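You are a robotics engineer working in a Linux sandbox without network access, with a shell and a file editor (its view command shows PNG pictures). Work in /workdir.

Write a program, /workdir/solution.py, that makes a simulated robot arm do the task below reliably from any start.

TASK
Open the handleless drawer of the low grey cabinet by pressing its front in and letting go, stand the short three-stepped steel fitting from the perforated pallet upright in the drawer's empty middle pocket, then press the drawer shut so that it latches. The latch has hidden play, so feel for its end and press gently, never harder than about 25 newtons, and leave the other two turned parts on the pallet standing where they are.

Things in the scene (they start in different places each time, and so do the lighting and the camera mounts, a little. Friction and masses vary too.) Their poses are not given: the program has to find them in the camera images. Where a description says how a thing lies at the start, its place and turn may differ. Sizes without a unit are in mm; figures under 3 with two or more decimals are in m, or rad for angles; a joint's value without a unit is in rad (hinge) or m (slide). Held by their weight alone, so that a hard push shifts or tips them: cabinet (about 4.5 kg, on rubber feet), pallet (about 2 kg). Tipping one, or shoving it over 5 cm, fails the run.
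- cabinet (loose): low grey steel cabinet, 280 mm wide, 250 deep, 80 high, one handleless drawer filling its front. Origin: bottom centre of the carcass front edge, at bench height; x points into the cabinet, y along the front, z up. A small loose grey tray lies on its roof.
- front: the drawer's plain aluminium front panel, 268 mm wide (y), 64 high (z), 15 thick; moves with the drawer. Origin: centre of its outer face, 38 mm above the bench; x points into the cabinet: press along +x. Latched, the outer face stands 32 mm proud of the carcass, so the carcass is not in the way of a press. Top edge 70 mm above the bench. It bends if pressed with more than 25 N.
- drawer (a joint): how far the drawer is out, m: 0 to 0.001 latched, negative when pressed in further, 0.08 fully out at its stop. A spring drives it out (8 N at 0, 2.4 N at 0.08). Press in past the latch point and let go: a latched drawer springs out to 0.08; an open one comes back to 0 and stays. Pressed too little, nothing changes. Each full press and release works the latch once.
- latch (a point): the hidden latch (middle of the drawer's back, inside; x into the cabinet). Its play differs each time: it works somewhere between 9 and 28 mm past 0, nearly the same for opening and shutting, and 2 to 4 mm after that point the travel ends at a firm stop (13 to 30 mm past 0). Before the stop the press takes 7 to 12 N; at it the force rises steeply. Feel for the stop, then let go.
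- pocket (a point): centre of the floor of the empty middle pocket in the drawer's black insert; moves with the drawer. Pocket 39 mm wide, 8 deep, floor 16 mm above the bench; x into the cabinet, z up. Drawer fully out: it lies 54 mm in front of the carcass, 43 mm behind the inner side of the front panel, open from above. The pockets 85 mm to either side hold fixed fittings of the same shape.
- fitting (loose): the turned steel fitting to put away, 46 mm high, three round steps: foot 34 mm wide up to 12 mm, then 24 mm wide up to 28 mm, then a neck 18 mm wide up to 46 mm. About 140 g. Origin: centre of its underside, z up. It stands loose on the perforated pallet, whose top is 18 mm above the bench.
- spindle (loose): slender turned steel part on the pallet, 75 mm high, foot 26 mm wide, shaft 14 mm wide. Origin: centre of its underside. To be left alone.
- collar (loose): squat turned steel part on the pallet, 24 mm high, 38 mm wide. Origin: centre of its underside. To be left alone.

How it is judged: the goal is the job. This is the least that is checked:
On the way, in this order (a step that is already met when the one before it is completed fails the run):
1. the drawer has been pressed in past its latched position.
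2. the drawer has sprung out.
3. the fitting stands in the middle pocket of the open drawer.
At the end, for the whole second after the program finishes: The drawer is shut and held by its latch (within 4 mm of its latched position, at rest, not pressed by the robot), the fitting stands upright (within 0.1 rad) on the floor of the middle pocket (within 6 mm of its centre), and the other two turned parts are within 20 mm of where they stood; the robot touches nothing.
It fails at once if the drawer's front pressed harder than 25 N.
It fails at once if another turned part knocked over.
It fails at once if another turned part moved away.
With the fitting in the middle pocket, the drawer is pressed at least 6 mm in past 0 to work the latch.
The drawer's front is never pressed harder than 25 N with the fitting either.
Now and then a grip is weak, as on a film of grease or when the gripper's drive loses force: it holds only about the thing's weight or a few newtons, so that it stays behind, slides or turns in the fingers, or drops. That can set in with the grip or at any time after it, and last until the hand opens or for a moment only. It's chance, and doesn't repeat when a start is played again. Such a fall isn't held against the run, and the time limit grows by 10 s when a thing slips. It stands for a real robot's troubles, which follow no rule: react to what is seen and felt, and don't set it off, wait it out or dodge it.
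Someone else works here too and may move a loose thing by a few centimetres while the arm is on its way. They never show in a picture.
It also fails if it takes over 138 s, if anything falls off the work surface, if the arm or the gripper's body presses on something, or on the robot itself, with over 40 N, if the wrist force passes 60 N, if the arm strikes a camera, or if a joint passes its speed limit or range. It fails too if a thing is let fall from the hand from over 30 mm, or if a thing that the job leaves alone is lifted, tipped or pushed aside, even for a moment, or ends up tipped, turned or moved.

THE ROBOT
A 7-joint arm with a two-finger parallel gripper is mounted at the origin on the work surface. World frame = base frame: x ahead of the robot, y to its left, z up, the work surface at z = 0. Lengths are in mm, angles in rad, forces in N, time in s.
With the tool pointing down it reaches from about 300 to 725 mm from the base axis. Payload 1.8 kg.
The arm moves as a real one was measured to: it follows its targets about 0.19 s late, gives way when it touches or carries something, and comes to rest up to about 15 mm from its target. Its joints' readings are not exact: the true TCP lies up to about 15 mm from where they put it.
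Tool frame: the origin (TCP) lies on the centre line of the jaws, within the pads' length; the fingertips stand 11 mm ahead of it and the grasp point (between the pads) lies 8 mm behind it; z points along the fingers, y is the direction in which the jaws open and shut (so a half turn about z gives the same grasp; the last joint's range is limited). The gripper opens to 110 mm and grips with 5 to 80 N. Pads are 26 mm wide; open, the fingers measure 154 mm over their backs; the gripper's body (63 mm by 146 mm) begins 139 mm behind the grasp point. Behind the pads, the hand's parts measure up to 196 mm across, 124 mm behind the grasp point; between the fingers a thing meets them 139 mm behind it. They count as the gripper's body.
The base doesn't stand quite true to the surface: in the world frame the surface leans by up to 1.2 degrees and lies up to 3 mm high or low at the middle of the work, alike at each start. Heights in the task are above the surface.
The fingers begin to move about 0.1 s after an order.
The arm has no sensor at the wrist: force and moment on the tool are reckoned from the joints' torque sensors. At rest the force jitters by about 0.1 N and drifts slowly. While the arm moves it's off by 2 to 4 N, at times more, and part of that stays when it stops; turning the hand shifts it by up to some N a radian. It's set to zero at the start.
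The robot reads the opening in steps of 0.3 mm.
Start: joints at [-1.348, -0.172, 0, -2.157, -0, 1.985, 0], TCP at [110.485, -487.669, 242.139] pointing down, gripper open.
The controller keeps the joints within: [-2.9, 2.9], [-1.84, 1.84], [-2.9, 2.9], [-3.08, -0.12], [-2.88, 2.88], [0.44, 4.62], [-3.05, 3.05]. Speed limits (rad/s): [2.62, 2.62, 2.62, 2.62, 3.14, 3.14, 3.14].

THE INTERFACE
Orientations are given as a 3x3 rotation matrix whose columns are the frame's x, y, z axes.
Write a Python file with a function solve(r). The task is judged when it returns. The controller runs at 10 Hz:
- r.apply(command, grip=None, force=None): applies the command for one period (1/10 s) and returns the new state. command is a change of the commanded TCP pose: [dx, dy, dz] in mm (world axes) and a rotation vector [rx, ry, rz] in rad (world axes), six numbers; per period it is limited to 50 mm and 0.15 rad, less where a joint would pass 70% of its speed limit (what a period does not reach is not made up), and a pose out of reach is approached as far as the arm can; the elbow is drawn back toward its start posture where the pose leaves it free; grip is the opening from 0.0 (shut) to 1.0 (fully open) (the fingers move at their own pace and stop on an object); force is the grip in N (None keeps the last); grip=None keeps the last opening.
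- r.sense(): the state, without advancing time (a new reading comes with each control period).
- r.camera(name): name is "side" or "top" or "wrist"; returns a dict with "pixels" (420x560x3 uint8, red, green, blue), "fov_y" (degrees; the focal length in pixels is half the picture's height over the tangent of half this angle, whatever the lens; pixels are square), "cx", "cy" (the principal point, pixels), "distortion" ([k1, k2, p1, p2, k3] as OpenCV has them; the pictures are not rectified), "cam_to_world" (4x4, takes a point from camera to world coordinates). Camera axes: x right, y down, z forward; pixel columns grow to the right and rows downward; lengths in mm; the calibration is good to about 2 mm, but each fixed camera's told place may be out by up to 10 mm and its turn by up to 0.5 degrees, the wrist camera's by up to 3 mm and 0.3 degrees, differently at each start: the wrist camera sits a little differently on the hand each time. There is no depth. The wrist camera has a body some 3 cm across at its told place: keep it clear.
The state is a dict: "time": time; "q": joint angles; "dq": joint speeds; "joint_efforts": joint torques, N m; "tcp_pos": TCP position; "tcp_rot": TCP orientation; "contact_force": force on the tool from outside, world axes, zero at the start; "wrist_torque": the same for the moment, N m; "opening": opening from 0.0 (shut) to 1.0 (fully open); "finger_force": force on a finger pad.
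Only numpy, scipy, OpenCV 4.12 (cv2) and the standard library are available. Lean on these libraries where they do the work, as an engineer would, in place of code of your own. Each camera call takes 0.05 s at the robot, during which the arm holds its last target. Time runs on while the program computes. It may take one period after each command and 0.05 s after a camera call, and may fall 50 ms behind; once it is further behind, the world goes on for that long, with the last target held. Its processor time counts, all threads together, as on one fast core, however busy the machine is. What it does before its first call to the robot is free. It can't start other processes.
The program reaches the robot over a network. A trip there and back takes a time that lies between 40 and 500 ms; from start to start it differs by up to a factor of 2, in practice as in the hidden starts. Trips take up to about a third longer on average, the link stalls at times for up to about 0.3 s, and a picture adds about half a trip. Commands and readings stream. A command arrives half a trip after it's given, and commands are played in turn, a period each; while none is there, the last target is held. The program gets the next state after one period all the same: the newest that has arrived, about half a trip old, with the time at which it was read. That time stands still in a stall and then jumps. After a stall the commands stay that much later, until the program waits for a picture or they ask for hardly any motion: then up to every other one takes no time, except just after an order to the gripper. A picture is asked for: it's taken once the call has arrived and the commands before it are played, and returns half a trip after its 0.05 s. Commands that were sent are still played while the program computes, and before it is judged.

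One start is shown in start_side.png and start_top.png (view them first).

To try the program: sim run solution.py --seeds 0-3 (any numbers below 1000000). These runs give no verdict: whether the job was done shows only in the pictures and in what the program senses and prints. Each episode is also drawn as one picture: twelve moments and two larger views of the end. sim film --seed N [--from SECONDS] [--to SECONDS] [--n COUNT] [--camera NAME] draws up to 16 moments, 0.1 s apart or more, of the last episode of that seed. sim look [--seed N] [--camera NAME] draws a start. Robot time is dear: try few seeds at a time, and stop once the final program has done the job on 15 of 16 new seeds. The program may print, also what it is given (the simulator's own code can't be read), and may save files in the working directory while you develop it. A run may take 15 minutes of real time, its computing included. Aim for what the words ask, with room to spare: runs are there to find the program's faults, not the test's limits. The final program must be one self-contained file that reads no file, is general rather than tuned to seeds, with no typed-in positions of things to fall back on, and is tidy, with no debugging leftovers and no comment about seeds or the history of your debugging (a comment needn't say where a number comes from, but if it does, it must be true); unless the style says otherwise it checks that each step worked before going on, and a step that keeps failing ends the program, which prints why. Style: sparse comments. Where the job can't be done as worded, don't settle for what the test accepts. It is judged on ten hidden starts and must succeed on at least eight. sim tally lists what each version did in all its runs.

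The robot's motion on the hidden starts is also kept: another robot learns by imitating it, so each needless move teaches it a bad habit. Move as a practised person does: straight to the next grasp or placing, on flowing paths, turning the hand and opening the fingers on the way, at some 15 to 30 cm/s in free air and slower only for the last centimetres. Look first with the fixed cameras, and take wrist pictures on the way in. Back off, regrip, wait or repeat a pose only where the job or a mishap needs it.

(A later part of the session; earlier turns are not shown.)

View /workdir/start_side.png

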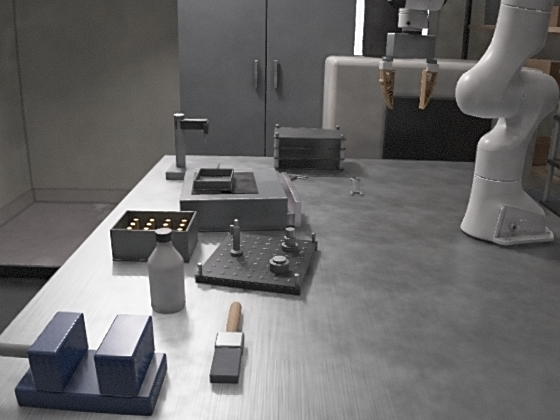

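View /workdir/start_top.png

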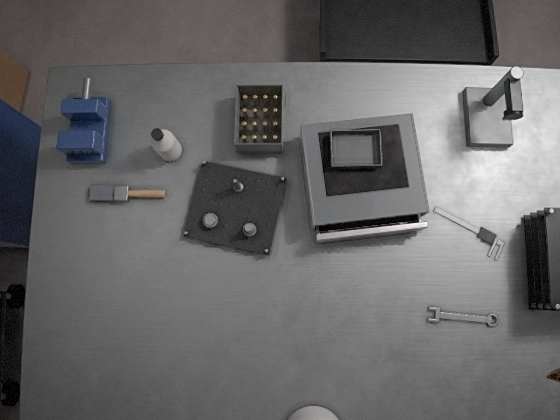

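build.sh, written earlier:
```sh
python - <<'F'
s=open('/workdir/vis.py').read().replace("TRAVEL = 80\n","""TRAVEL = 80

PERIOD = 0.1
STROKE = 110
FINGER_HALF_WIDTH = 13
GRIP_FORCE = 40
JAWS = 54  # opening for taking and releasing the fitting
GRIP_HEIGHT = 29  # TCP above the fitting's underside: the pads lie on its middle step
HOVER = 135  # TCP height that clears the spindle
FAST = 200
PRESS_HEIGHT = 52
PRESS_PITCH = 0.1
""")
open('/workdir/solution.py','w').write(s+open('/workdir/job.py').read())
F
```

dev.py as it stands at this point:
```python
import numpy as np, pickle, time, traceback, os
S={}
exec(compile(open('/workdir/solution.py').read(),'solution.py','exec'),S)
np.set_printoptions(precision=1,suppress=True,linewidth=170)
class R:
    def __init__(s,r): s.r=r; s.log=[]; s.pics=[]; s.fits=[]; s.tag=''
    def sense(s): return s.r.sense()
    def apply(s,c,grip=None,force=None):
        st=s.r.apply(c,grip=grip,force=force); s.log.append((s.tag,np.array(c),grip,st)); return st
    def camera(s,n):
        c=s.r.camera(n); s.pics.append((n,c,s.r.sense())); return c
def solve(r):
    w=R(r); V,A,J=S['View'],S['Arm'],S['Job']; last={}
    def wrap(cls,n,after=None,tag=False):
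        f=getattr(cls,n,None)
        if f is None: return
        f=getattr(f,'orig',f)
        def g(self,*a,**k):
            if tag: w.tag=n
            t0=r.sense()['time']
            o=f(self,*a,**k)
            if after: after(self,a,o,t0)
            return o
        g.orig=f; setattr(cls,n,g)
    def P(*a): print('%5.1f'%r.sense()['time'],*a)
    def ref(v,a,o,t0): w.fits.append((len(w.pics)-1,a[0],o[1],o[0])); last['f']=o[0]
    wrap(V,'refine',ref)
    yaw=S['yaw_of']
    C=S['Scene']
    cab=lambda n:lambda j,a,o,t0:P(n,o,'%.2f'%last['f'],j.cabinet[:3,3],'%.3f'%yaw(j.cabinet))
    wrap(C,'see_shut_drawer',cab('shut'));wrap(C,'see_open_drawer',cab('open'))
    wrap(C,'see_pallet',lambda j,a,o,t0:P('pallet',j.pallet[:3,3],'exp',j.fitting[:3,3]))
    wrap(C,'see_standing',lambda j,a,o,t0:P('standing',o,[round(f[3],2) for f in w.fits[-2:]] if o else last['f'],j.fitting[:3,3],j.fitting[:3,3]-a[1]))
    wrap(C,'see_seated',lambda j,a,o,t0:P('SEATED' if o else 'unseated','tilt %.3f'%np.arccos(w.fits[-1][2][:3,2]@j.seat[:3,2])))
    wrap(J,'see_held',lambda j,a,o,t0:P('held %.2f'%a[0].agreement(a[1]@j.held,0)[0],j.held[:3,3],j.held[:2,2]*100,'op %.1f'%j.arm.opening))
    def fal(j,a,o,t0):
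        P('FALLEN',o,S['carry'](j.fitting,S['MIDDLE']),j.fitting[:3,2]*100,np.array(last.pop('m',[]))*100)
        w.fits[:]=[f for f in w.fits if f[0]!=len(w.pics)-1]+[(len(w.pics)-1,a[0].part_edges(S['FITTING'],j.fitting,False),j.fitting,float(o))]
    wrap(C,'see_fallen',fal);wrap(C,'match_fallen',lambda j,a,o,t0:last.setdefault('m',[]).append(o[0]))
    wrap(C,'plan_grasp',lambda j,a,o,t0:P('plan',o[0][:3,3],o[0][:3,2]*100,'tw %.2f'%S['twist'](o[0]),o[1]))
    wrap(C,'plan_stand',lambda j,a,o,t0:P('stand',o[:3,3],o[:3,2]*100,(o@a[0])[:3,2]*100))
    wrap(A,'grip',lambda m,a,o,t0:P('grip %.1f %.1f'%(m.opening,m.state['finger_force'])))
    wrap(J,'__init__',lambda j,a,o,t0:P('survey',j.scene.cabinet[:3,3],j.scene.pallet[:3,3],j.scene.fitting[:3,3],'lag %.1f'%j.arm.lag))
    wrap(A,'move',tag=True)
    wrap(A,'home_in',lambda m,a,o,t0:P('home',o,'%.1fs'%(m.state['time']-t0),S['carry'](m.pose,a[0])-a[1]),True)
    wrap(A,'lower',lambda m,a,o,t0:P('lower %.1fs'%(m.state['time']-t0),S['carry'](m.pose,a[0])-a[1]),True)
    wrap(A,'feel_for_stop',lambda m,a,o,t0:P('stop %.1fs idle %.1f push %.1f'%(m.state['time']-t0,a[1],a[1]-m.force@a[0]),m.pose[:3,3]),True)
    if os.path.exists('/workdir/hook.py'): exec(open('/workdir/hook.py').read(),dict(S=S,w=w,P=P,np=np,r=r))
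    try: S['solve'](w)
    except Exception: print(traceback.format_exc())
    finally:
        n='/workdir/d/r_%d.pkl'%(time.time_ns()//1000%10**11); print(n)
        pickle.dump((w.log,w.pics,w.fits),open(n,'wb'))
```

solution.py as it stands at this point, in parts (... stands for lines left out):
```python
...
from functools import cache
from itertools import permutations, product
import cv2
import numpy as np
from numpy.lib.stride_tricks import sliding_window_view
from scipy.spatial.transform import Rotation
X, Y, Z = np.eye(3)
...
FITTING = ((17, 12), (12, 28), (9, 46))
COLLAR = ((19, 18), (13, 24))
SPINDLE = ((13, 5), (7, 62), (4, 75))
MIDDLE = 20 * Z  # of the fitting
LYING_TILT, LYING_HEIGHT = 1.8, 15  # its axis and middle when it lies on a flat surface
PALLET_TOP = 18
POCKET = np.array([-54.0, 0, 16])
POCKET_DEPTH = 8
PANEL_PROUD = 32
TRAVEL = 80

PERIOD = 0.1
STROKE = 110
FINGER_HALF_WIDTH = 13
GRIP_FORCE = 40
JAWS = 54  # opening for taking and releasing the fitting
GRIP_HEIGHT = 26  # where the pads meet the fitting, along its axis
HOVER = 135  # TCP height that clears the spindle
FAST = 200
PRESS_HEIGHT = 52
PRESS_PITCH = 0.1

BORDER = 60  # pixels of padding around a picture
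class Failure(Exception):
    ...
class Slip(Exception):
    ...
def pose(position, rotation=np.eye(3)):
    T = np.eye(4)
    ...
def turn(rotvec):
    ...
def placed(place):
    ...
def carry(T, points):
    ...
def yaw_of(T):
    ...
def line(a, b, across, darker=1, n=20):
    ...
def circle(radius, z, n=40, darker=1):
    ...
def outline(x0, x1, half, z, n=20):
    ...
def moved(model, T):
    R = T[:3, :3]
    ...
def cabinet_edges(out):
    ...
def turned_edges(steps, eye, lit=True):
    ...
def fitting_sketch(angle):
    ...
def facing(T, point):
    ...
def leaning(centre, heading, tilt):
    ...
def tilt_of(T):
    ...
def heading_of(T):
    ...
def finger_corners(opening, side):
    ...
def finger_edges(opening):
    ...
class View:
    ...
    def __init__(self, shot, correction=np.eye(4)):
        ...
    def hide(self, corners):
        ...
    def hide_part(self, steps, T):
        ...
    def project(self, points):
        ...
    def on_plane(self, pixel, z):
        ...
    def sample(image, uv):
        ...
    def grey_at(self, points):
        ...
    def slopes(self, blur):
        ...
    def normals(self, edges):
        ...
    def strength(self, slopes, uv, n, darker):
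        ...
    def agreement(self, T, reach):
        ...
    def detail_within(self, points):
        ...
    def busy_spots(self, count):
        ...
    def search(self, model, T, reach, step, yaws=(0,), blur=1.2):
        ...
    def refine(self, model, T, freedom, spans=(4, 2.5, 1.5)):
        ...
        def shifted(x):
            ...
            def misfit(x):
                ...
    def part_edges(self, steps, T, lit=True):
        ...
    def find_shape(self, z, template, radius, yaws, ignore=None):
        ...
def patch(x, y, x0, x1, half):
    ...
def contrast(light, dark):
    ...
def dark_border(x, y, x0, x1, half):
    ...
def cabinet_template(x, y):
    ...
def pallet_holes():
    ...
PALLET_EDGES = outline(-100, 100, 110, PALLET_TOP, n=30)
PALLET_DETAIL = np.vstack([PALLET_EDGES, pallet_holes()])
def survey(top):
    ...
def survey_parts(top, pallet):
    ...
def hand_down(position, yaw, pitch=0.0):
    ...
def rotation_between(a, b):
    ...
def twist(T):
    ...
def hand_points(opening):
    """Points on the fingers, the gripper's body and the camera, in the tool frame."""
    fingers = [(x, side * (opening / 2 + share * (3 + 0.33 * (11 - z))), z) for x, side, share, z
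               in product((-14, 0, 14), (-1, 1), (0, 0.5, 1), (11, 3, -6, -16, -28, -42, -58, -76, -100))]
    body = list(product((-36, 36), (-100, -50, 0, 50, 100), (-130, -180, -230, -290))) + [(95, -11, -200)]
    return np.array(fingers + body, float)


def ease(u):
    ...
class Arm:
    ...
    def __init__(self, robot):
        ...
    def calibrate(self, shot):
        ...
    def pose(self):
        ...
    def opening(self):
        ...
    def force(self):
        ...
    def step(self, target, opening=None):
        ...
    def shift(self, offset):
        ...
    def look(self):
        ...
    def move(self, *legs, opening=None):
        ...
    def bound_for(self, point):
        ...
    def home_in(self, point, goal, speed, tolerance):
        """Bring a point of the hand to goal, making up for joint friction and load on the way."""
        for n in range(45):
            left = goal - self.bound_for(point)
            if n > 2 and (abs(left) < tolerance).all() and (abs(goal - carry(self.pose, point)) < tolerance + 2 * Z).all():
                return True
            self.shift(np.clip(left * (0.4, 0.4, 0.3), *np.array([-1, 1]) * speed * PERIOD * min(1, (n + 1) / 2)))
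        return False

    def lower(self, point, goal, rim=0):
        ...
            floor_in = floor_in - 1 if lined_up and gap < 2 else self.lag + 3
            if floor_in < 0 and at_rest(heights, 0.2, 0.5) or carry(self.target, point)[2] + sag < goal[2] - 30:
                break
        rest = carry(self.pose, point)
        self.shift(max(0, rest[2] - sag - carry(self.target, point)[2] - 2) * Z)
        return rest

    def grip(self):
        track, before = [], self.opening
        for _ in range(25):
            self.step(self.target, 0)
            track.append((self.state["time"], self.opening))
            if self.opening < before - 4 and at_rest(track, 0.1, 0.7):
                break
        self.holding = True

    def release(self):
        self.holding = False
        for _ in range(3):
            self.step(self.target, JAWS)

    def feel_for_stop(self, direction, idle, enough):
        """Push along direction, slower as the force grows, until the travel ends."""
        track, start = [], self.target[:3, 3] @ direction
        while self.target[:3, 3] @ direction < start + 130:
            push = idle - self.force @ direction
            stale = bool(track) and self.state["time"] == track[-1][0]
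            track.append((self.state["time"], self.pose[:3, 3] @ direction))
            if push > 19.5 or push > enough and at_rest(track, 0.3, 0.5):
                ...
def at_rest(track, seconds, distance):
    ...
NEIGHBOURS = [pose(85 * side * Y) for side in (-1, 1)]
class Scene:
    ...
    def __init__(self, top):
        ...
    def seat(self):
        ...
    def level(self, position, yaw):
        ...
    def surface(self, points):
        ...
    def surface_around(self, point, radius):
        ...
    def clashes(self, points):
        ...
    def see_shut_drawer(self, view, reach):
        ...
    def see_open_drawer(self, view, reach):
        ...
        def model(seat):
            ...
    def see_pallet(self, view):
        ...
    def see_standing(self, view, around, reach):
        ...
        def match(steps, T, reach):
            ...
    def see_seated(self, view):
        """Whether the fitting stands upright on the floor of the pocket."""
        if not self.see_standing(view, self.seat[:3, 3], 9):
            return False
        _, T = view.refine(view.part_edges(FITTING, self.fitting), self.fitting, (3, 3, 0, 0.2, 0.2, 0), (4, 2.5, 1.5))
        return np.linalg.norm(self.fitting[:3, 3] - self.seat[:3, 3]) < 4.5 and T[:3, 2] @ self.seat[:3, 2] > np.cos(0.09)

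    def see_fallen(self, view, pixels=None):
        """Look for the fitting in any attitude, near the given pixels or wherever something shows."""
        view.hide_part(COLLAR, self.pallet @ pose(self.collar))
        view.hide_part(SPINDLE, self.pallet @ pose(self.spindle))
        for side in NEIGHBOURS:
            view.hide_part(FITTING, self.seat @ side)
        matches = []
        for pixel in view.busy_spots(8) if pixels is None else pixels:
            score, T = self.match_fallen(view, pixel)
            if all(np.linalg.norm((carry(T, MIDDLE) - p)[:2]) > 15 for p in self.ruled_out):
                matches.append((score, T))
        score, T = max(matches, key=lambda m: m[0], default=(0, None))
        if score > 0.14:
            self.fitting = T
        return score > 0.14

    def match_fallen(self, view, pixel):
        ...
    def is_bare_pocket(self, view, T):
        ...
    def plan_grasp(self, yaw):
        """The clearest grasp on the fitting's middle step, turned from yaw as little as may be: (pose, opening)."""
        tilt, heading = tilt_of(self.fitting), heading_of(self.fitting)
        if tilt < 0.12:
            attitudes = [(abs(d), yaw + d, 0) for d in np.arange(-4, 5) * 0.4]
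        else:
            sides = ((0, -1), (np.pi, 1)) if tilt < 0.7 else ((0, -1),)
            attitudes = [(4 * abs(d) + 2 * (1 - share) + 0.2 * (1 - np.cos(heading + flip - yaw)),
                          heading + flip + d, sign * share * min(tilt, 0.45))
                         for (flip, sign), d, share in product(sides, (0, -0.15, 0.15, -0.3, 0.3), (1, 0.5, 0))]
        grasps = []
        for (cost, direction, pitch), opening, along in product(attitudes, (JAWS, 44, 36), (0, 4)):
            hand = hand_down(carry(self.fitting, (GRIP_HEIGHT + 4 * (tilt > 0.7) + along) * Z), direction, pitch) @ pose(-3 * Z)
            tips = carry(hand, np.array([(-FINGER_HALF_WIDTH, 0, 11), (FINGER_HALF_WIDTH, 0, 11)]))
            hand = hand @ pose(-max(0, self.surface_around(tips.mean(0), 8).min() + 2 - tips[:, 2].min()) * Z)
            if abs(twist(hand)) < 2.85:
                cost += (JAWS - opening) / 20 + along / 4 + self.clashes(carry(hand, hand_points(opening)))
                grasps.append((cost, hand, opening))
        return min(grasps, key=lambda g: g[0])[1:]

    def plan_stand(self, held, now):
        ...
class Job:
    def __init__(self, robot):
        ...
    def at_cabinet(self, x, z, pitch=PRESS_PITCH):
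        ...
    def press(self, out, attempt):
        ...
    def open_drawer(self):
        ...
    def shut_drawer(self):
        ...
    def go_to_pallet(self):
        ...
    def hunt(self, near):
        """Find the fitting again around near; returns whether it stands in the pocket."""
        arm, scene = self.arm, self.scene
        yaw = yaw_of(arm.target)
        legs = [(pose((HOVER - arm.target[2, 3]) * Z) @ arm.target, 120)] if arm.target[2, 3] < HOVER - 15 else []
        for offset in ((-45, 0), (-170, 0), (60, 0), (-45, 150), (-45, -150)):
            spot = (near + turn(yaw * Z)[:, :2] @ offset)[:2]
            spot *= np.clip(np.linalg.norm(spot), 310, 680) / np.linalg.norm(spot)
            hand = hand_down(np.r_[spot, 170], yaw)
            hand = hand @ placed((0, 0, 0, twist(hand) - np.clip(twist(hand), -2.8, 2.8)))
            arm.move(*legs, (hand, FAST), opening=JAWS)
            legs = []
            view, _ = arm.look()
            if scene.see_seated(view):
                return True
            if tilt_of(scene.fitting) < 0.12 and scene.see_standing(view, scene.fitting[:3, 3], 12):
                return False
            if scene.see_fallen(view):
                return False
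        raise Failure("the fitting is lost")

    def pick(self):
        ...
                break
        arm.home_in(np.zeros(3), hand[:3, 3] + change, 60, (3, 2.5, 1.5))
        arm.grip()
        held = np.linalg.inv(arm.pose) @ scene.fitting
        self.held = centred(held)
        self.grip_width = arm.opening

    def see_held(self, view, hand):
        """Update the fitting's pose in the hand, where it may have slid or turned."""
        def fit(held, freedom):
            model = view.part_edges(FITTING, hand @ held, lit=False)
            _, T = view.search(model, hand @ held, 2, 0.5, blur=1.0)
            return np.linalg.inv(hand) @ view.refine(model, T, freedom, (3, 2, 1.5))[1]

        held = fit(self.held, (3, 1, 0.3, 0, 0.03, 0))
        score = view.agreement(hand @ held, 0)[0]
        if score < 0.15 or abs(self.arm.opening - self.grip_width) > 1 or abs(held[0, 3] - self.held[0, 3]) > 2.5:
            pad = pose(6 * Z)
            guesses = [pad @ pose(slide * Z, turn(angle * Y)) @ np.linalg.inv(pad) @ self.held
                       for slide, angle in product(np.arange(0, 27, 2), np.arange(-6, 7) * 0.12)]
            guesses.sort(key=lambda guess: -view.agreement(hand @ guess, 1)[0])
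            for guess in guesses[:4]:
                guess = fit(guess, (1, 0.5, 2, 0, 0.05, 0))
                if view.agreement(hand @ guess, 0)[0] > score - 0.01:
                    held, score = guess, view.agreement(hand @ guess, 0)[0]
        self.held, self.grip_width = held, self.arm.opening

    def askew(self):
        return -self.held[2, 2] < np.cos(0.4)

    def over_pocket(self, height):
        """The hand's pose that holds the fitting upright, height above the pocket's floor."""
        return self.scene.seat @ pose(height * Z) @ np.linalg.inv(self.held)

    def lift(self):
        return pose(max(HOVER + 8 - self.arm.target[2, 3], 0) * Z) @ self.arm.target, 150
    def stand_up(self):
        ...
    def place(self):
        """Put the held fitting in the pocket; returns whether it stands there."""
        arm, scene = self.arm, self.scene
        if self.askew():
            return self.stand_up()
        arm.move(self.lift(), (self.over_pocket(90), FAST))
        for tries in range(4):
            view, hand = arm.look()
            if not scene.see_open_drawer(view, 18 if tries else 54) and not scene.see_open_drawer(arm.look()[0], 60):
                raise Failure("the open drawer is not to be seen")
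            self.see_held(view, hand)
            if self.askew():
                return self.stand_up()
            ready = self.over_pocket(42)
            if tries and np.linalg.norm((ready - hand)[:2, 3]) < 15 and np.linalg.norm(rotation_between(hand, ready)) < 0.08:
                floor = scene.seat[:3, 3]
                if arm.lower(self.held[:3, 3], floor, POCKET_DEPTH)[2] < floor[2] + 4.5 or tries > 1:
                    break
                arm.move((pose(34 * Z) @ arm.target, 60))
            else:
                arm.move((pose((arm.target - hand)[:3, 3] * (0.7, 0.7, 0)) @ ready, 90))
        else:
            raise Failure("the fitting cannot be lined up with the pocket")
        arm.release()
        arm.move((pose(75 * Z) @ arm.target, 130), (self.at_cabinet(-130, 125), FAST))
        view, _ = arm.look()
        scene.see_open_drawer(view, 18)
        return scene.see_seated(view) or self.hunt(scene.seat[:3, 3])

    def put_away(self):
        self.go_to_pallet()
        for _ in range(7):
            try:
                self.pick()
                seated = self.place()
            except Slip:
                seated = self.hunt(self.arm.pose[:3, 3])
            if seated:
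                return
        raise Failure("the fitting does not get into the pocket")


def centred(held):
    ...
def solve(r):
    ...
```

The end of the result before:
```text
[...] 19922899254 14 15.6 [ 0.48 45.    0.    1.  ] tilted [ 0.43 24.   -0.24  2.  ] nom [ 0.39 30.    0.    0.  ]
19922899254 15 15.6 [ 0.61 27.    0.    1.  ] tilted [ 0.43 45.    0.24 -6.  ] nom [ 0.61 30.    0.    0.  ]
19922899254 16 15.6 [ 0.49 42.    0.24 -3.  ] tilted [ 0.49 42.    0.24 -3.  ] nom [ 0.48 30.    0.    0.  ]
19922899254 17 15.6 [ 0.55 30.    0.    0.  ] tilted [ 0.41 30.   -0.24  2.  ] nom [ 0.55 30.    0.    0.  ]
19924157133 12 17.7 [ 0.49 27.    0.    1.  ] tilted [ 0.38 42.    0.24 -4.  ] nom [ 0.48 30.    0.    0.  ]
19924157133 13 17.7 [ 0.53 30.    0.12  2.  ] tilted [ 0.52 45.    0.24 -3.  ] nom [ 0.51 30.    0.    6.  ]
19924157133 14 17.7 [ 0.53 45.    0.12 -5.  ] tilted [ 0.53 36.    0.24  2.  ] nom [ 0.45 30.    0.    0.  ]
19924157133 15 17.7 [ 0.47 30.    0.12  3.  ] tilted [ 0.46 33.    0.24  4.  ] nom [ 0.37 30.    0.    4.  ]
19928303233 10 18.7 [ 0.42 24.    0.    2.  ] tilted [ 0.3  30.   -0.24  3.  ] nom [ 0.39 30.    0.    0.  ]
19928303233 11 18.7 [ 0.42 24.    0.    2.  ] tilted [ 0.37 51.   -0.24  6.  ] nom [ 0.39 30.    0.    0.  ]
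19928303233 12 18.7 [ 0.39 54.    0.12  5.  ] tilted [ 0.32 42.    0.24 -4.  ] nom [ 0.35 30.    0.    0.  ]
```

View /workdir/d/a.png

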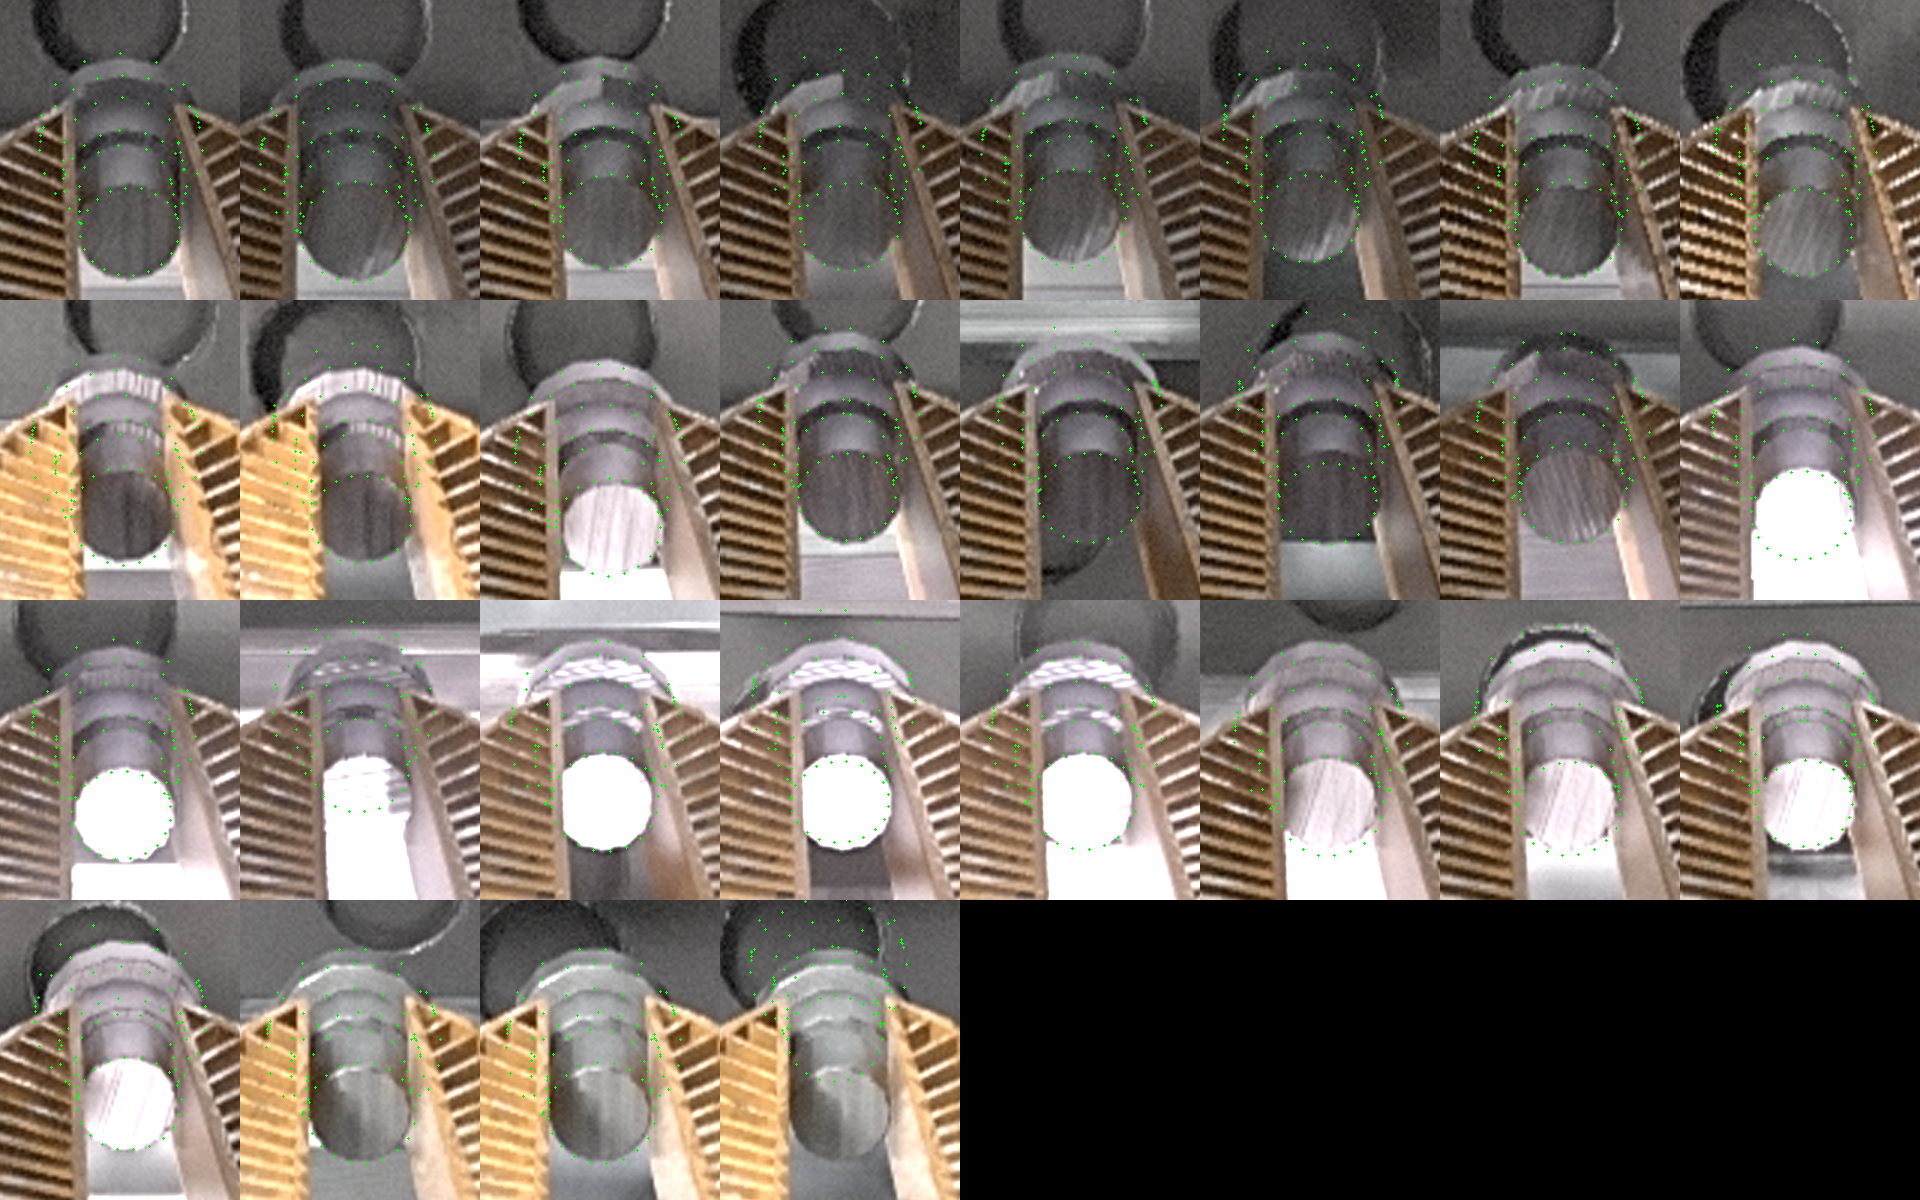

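```bash
cd /workdir; python - <<'E'
s=open('job.py').read()
def rep(a,b,new):
    global s
    i=s.index(a);j=s.index(b,i);s=s[:i]+new+s[j:]
rep("    def see_held","    def over_pocket",'''    def see_held(self, view, hand):
        """Update the fitting's pose in the hand. The fingers close further when it slides toward their tips."""
        def match(slide):
            T = hand @ pose(slide * Z) @ self.held
            return view.search(view.part_edges(FITTING, T, lit=False), T, 0.5 if slid else 2, 0.5, blur=1.0)

        slid = self.arm.opening < self.grip_width - 0.8
        _, T = max(map(match, np.arange(0, 25, 1.5) if slid else [0]), key=lambda m: m[0])
        _, T = view.refine(view.part_edges(FITTING, T, lit=False), T, (3, 1, 0.3, 0, 0.02, 0), (2.5, 1.5))
        self.held, self.grip_width = np.linalg.inv(hand) @ T, self.arm.opening

''')
s=s.replace('''            if self.askew():
                return self.stand_up()
            ready''','''            ready''').replace('''        if self.askew():
            return self.stand_up()
''','')
s=s.replace("seated = self.place()","seated = self.place() if -self.held[2, 2] > np.cos(0.35) else self.stand_up()")
rep("        for n in range(45):","    def lower",'''        for n in range(32):
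            left, miss = goal - self.bound_for(point), goal - carry(self.pose, point)
            arrived = (abs(left) < tolerance).all() and (abs(miss) < tolerance + 2 * Z).all()
            blocked = carry(self.target, point)[2] < goal[2] - 14
            if n > 2 and arrived or blocked:
                return
            limit = speed * PERIOD * min(1, (n + 1) / 2)
            self.shift(np.clip(left * (0.4, 0.4, 0.3), -limit, limit))

''')
rep("    def grip(self)","    def release",'''    def grip(self):
        """Close the fingers, and once more if the grip comes out weak."""
        jaws = self.opening
        for regrip in (False, True):
            track = []
            for _ in range(25):
                self.step(self.target, 0)
                track.append((self.state["time"], self.opening))
                if self.opening < jaws - 4 and at_rest(track, 0.1, 0.7):
                    break
            if regrip or self.opening < 5 or self.state["finger_force"] > GRIP_FORCE / 2:
                break
            for _ in range(int(self.lag) + 3):
                self.step(self.target, jaws)
        self.holding = True

''')
s=s.replace("share * (3 + 0.33 * (11 - z))","share * min(7 + 0.4 * (11 - z), 28)")
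s=s.replace("        yaw = yaw_of(arm.target)\n","        yaw = yaw_of(scene.cabinet)\n")
rep("            hand = hand_down(np.r_[spot, 170]","            legs = []","            arm.move(*legs, (hand_down(np.r_[spot, 170], yaw), FAST), opening=JAWS)\n")
s=s.replace("GRIP_HEIGHT + 4 * (tilt > 0.7)","GRIP_HEIGHT + 6 * (tilt > 0.7)")
s=s.replace('''        if not self.see_standing(view, self.seat[:3, 3], 9):
            return False
''','''        before = self.fitting
        if not self.see_standing(view, self.seat[:3, 3], 9) or self.is_bare_pocket(view, self.fitting):
            self.fitting = before
            return False
''')
rep("        return np.linalg.norm(self.fitting[:3, 3] - self.seat","    def see_fallen",'''        if np.linalg.norm(self.fitting[:3, 3] - self.seat[:3, 3]) < 4.5 and T[:3, 2] @ self.seat[:3, 2] > np.cos(0.1):
            return True
        self.fitting = before
        return False

''')
open('job.py','w').write(s)
s=open('dev.py').read()
s=s.replace("a[0].agreement(a[1]@j.held,0)[0]","last['f']").replace("[round(f[3],2)","[round(float(f[3]),2)").replace("if o else last['f']","if o else '%.2f'%last['f']")
open('dev.py','w').write(s)
E
sed -i 's/^GRIP_HEIGHT = 26 /GRIP_HEIGHT = 24 /' build.sh; sh build.sh; mv hook.py hook_drop.py; sim run dev.py --seeds 10-15 | grep -v -E "survey|picture|plan|peaks.*xx"
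```

```text
seed 10: ran (34.8 s, 0.61 s of it while the program computed)
  peaks (forces smoothed over 0.04 s; joint_speed as a share of its limit): {'wrist_N': 16.87, 'joint_speed': 0.4}
  printed:
      4.2 shut True 0.81 [ 556.9 -110.2   -2.9] -0.196
      9.2 stop 3.8s idle -0.1 push 15.7 [ 535.2 -104.6   46.5]
     11.2 open True 0.66 [ 557.9 -110.2    0.2] -0.193
     13.6 pallet [463.7 278.   -1.4] exp [409.5 325.1  15.6]
     13.7 standing True [0.67, 0.43] [414.9 323.   15.6] [ 5.4 -2.1 -0. ]
     14.6 standing True [0.62, 0.43] [414.6 323.4  15.6] [-0.3  0.4 -0. ]
     16.4 home None 1.8s [ 1.5 -0.2  3.5]
     17.0 grip 19.2 40.0
     20.2 open True 0.84 [ 558.6 -111.7    1.3] -0.200
     20.2 held 0.67 [-1.5  0.7 28.5] [-2.6  0. ] op 19.2
     21.2 open True 0.82 [ 558.5 -110.9    0.8] -0.199
     21.2 held 0.43 [-2.2  0.3 52.5] [-2.1  0. ] op 14.8
     23.9 lower 2.7s [  1.6   0.2 -14.1]
     25.5 open True 0.74 [ 558.7 -110.6    1.5] -0.196
     25.5 standing True [0.66, 0.51] [ 508.  -100.2   16.5] [ 2.5 -0.1  0. ]
     25.5 SEATED tilt 0.016
     31.6 stop 3.6s idle 0.9 push 16.3 [ 535.5 -104.3   55.6]
     33.4 open False 0.19 [ 558.7 -110.6    1.5] -0.196
     33.4 shut True 0.75 [ 558.1 -109.8    1. ] -0.195
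    /workdir/d/r_20087273477.pkl
seed 11: ran (105.25 s, 4.45 s of it while the program computed)
  peaks (forces smoothed over 0.04 s; joint_speed as a share of its limit): {'wrist_N': 17.07, 'joint_speed': 0.38}
  printed:
      4.4 shut True 0.56 [ 537.1 -100.1    1.5] -0.249
      9.5 stop 3.9s idle 1.1 push 16.0 [518.9 -94.7  49.9]
     11.6 open True 0.74 [ 538.5 -101.3    2.5] -0.250
     14.4 pallet [470.8 405.1  -2.7] exp [415.3 385.7  14.7]
     14.5 standing True [0.68, 0.34] [414.7 382.6  14.7] [-0.7 -3.2  0. ]
     15.8 standing True [0.78, 0.37] [414.4 382.5  14.8] [-0.3 -0.1  0. ]
     17.7 home None 1.9s [ 1.9 -1.2  3.5]
     18.4 grip 19.2 40.0
     21.8 open True 0.85 [ 539.2 -103.9    1.8] -0.254
     21.8 held 0.54 [-3.4  1.4 28.4] [-2.9 -0. ] op 19.2
     22.9 open True 0.90 [ 539.3 -102.6    0.2] -0.253
     22.9 held 0.62 [-3.1  0.8 28.4] [-2.9  0. ] op 19.2
     25.8 lower 2.9s [1.3 0.  0.8]
     27.5 open True 0.49 [ 535.4 -101.3    2.5] -0.254
     27.5 standing False 0.40 [414.4 382.5  14.8] [-68.5 470.   -2.7]
     27.5 unseated tilt 0.000
     28.4 standing True [0.57, 0.42] [489.5 -90.2  17.4] [ 6.6 -2.7 -0. ]
     28.4 unseated tilt 0.011
     28.4 standing False 0.00 [414.4 382.5  14.8] [0. 0. 0.]
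     31.2 FALLEN True [489.3 -90.   37.5] [ -0.4  -0.1 100. ] [27.4 17.4  7.5  1.6  8.1 23.7  1.8  7.5]
     32.4 standing True [0.73, 0.4] [489.9 -89.4  17.5] [0.5 0.5 0. ]
     34.5 home None 2.1s [ 1.7 -0.4  3.2]
     35.1 grip 19.2 40.0
     36.7 open True 0.87 [ 538.7 -103.1    1.6] -0.254
     36.7 held 0.71 [-1.5  0.4 28. ] [-2.6 -0. ] op 19.2
     37.8 open True 0.88 [ 539.  -102.1    0.4] -0.252
     37.8 held 0.59 [-1.9  0.8 28. ] [-1.4  0. ] op 19.2
     40.6 lower 2.8s [ 1.5 -0.3  2. ]
     42.3 open True 0.49 [ 535.2 -101.3    1.9] -0.252
     42.3 standing False 0.36 [489.9 -89.4  17.5] [ 7.2 -1.8  0.7]
     42.3 unseated tilt 0.000
     43.2 standing True [0.59, 0.39] [489.4 -90.4  16.8] [ 6.7 -2.8 -0. ]
     43.2 unseated tilt 0.013
     43.2 standing True [0.58, 0.4] [489.4 -90.4  17.5] [-0.5 -1.  -0. ]
     44.4 standing True [0.69, 0.41] [489.7 -89.6  17.5] [0.4 0.8 0. ]
     46.5 home None 2.1s [ 1.4 -1.   3.2]
     47.2 grip 19.2 40.0
     48.7 open True 0.87 [ 538.7 -103.1    1.6] -0.254
     48.7 held 0.70 [-1.8  0.4 28. ] [-1.8 -0. ] op 19.2
     49.8 open True 0.85 [ 539.  -102.1    0.4] -0.253
     49.8 held 0.57 [-2.2  0.7 28. ] [-0.7  0. ] op 19.2
     52.7 lower 2.9s [1.9 0.1 2. ]
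     54.4 open True 0.51 [ 535.4 -101.     1.9] -0.249
     54.4 standing False 0.41 [489.7 -89.6  17.5] [ 6.9 -2.1  0.6]
     54.4 unseated tilt 0.000
     55.3 standing True [0.58, 0.44] [489.5 -89.9  16.8] [ 6.6 -2.5 -0. ]
     55.3 unseated tilt 0.019
     55.3 standing True [0.58, 0.48] [489.4 -89.9  17.5] [-0.3 -0.3 -0. ]
     56.5 standing True [0.69, 0.4] [489.8 -89.1  17.5] [0.4 0.8 0. ]
     58.6 home None 2.1s [ 1.5 -0.8  3.2]
     59.3 grip 19.2 40.0
     60.8 open True 0.88 [ 538.7 -103.1    1.6] -0.254
     60.8 held 0.73 [-1.5  0.3 28. ] [-2.2  0. ] op 19.2
     61.9 open True 0.90 [ 539.  -102.1    0.3] -0.252
     61.9 held 0.64 [-2.   0.3 28. ] [-0.7  0. ] op 19.2
     64.7 lower 2.8s [1.6 0.2 2.1]
     66.4 open True 0.51 [ 535.4 -101.2    2.4] -0.250
     66.4 standing False 0.28 [489.8 -89.1  17.5] [ 7.  -1.6  0.1]
     66.4 unseated tilt 0.000
     67.3 standing True [0.58, 0.51] [489.4 -90.4  17.3] [ 6.5 -2.9 -0. ]
     67.3 unseated tilt 0.020
     67.3 standing True [0.57, 0.51] [489.4 -90.4  17.5] [-0.4 -1.3 -0. ]
     68.5 standing True [0.69, 0.43] [489.8 -89.6  17.5] [0.4 0.8 0. ]
     70.6 home None 2.1s [ 1.5 -0.8  3.2]
     71.3 grip 19.2 40.0
     72.8 open True 0.88 [ 538.7 -103.1    1.7] -0.254
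     72.8 held 0.75 [-1.8  0.3 28. ] [-1.7 -0. ] op 19.2
     73.9 open True 0.87 [ 539.  -102.1    0.3] -0.252
     73.9 held 0.58 [-2.2  0.8 28. ] [-0.7 -0. ] op 19.2
     76.8 lower 2.9s [1.9 0.  2.1]
     78.5 open True 0.52 [ 535.3 -101.1    1.6] -0.249
     78.5 standing False 0.37 [489.8 -89.6  17.5] [ 7.  -2.1  0.9]
     78.5 unseated tilt 0.000
     79.4 standing True [0.55, 0.44] [489.4 -90.1  16.5] [ 6.6 -2.6 -0. ]
     79.4 unseated tilt 0.008
     79.4 standing True [0.57, 0.38] [489.3 -90.   17.5] [-0.4 -0.4 -0. ]
     80.7 standing True [0.73, 0.42] [489.8 -89.3  17.5] [0.5 0.7 0. ]
     82.8 home None 2.1s [ 1.4 -0.9  3.2]
     83.5 grip 19.2 40.0
     85.0 open True 0.87 [ 538.8 -103.2    1.7] -0.254
     85.0 held 0.74 [-1.6  0.3 28. ] [-2.  0.] op 19.2
     86.1 open True 0.87 [ 539.  -102.1    0.4] -0.252
     86.1 held 0.62 [-2.   0.3 28. ] [-0.6  0. ] op 19.2
     89.0 lower 2.9s [2.  0.4 2. ]
     90.7 open True 0.50 [ 535.5 -101.1    1.8] -0.250
     90.7 standing False 0.31 [489.8 -89.3  17.5] [ 6.9 -1.8  0.7]
     90.7 unseated tilt 0.000
     91.6 standing True [0.56, 0.42] [489.5 -90.   16.7] [ 6.6 -2.6 -0. ]
     91.6 unseated tilt 0.017
     91.6 standing True [0.58, 0.47] [489.5 -90.   17.5] [-0.3 -0.8 -0. ]
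     92.9 standing True [0.71, 0.45] [489.9 -89.3  17.5] [0.4 0.7 0. ]
     95.0 home None 2.1s [ 1.5 -0.8  3.2]
     95.7 grip 19.2 40.0
     97.2 open True 0.87 [ 538.7 -103.2    1.6] -0.254
     97.2 held 0.70 [-1.7  0.3 28. ] [-2.1 -0. ] op 19.2
     98.3 open True 0.85 [ 539.  -102.1    0.3] -0.252
     98.3 held 0.66 [-2.   0.4 28. ] [-1.1 -0. ] op 19.2
    101.2 lower 2.9s [2.  0.5 2.1]
    102.9 open True 0.49 [ 535.5 -101.     1.8] -0.250
    102.9 standing False 0.34 [489.9 -89.3  17.5] [ 7.  -1.9  0.8]
    102.9 unseated tilt 0.000
    103.8 standing True [0.57, 0.43] [489.5 -90.   16.7] [ 6.6 -2.6 -0. ]
    103.8 unseated tilt 0.023
    103.8 standing True [0.57, 0.47] [489.5 -90.   17.5] [-0.4 -0.7 -0. ]
    Stopped: the fitting does not get into the pocket
    /workdir/d/r_20191166626.pkl
seed 12: ran (38.33 s, 0.56 s of it while the program computed)
  peaks (forces smoothed over 0.04 s; joint_speed as a share of its limit): {'wrist_N': 17.55, 'joint_speed': 0.38}
  printed:
      4.6 shut True 0.75 [481.2 -68.7  -0.5] -0.182
     10.3 stop 4.5s idle -0.8 push 15.6 [468.6 -66.5  45.1]
     12.5 open True 0.78 [482.2 -71.7   2.8] -0.184
     15.2 pallet [425.5 312.3  -0.2] exp [378.7 351.7  16.4]
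     15.3 standing True [0.78, 0.46] [378.  350.4  16.4] [-0.7 -1.3  0. ]
     16.4 standing True [0.81, 0.41] [377.4 350.9  16.4] [-0.6  0.5 -0. ]
     18.0 home None 1.6s [0.3 0.5 3.4]
     18.7 grip 18.7 40.0
     21.9 open True 0.81 [483.4 -73.    3.1] -0.187
     21.9 held 0.80 [-1.9  1.  29.7] [-3.4  0. ] op 18.7
     23.1 open True 0.81 [483.5 -72.    2.8] -0.187
     23.1 held 0.79 [-1.9  1.  29.7] [-3.5 -0. ] op 18.7
     25.8 lower 2.7s [ 2.1 -0.1 -0.5]
     27.5 open True 0.74 [483.3 -72.    3.7] -0.185
     27.5 standing True [0.65, 0.41] [432.2 -62.8  18.4] [ 2.4 -0.8 -0. ]
     27.5 SEATED tilt 0.021
     34.9 stop 4.9s idle -0.1 push 15.8 [468.2 -68.4  49.6]
     36.9 open False 0.18 [483.3 -72.    3.7] -0.185
     36.9 shut True 0.82 [482.7 -70.3   2.9] -0.183
    /workdir/d/r_20087622293.pkl
seed 13: ran (37.48 s, 0.61 s of it while the program computed)
  peaks (forces smoothed over 0.04 s; joint_speed as a share of its limit): {'wrist_N': 18.36, 'joint_speed': 0.41}
  printed:
      4.4 shut True 0.75 [ 580.  -165.7    5.1] -0.147
     10.1 stop 4.6s idle 2.7 push 15.8 [ 567.8 -161.3   56.2]
     12.3 open True 0.65 [ 581.4 -166.4    3.5] -0.148
     15.2 pallet [487.4 343.2   0.3] exp [439.1 316.7  17.7]
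     15.2 standing True [0.71, 0.47] [438.7 313.   17.7] [-0.4 -3.8 -0. ]
     16.3 standing True [0.66, 0.38] [438.3 313.6  17.7] [-0.4  0.6 -0. ]
     18.1 home None 1.8s [ 1.1 -0.5  3.2]
     18.8 grip 18.7 40.0
     22.3 open True 0.80 [ 582.3 -167.4    4.5] -0.148
     22.3 held 0.73 [-2.2  0.4 28.7] [-3.8 -0. ] op 18.7
     23.4 open True 0.79 [ 582.3 -166.6    4.6] -0.147
     23.4 held 0.66 [-2.2  0.3 28.7] [-3.7 -0. ] op 18.7
     26.0 lower 2.6s [2.5 0.6 0.1]
     27.7 open True 0.75 [ 581.9 -166.7    4.6] -0.147
     27.7 standing True [0.65, 0.45] [ 530.8 -158.9   19.3] [ 2.6 -0.4 -0. ]
     27.7 SEATED tilt 0.013
     34.2 stop 4.0s idle 3.1 push 15.8 [ 566.9 -165.8   55.7]
     36.0 open False 0.20 [ 581.9 -166.7    4.6] -0.147
     36.0 shut True 0.84 [ 581.7 -165.3    4.1] -0.146
    /workdir/d/r_20083420134.pkl
seed 14: ran (40.03 s, 0.56 s of it while the program computed)
  peaks (forces smoothed over 0.04 s; joint_speed as a share of its limit): {'wrist_N': 16.99, 'joint_speed': 0.32}
  printed:
      4.4 shut True 0.70 [ 531.  -260.3    2. ] 0.125
      9.5 stop 3.9s idle 0.5 push 15.6 [ 511.6 -258.1   54.6]
     11.8 open True 0.74 [ 531.5 -259.3    1.4] 0.124
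     15.9 pallet [401.2 367.7  -1.6] exp [335.5 380.4  14.8]
     15.9 standing True [0.83, 0.45] [334.1 378.9  14.8] [-1.5 -1.5  0. ]
     17.3 standing True [0.83, 0.33] [333.6 379.4  14.8] [-0.5  0.5  0. ]
     19.0 home None 1.7s [0.7 0.6 3.3]
     19.8 grip 19.2 40.0
     24.4 open True 0.81 [ 533.  -259.7    3. ] 0.120
     24.4 held 0.64 [-2.   0.8 28.7] [-2.8 -0. ] op 19.0
     25.7 open True 0.78 [ 533.2 -259.2    3. ] 0.120
     25.7 held 0.77 [-2.1  0.4 28.7] [-3. -0.] op 19.0
     28.2 lower 2.5s [2.5 1.3 1.6]
     30.1 open True 0.78 [ 532.7 -259.4    3.1] 0.123
     30.1 standing True [0.56, 0.41] [ 480.3 -266.4   17.9] [ 1.6 -0.4 -0. ]
     30.1 SEATED tilt 0.025
     36.4 stop 3.8s idle 0.9 push 15.6 [ 511.6 -258.7   54. ]
     38.5 open False 0.13 [ 532.7 -259.4    3.1] 0.123
     38.5 shut True 0.74 [ 532.6 -258.4    2.2] 0.124
    /workdir/d/r_20137080898.pkl
seed 15: ran (35.93 s, 0.52 s of it while the program computed)
  peaks (forces smoothed over 0.04 s; joint_speed as a share of its limit): {'wrist_N': 17.65, 'joint_speed': 0.42}
  printed:
      4.3 shut True 0.80 [ 591.1 -135.     2.4] -0.242
      9.5 stop 4.0s idle -3.0 push 15.8 [ 571.4 -128.9   53. ]
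     11.5 open True 0.81 [ 592.2 -135.1    6.5] -0.243
     14.3 pallet [447.4 309.2  -0. ] exp [414.  361.7  17.8]
     14.4 standing True [0.78, 0.46] [411.5 359.8  17.8] [-2.6 -1.9  0. ]
     15.4 standing True [0.71, 0.34] [411.8 358.8  17.8] [ 0.3 -0.9 -0. ]
     17.1 home None 1.7s [ 1.2 -0.2  3.3]
     17.7 grip 18.7 40.0
     21.2 open True 0.77 [ 592.5 -137.1    4.3] -0.249
     21.2 held 0.73 [-2.8  1.2 29. ] [-2.6  0. ] op 18.7
     22.2 open True 0.75 [ 592.6 -136.     2.9] -0.250
     22.2 held 0.71 [-2.9  1.2 29. ] [-2.6  0. ] op 18.7
     24.7 lower 2.5s [2.6 0.9 1.5]
     26.3 open True 0.50 [ 591.3 -135.4    4.5] -0.247
     26.3 standing True [0.49, 0.45] [ 538.  -121.    19.9] [-0.8  1.3  0. ]
     26.3 SEATED tilt 0.032
     32.7 stop 3.9s idle -2.9 push 15.7 [ 571.3 -129.1   55.6]
     34.5 open False 0.17 [ 591.3 -135.4    4.5] -0.247
     34.5 shut True 0.78 [ 591.4 -134.6    5. ] -0.242
    /workdir/d/r_20137280287.pkl
6 run
```

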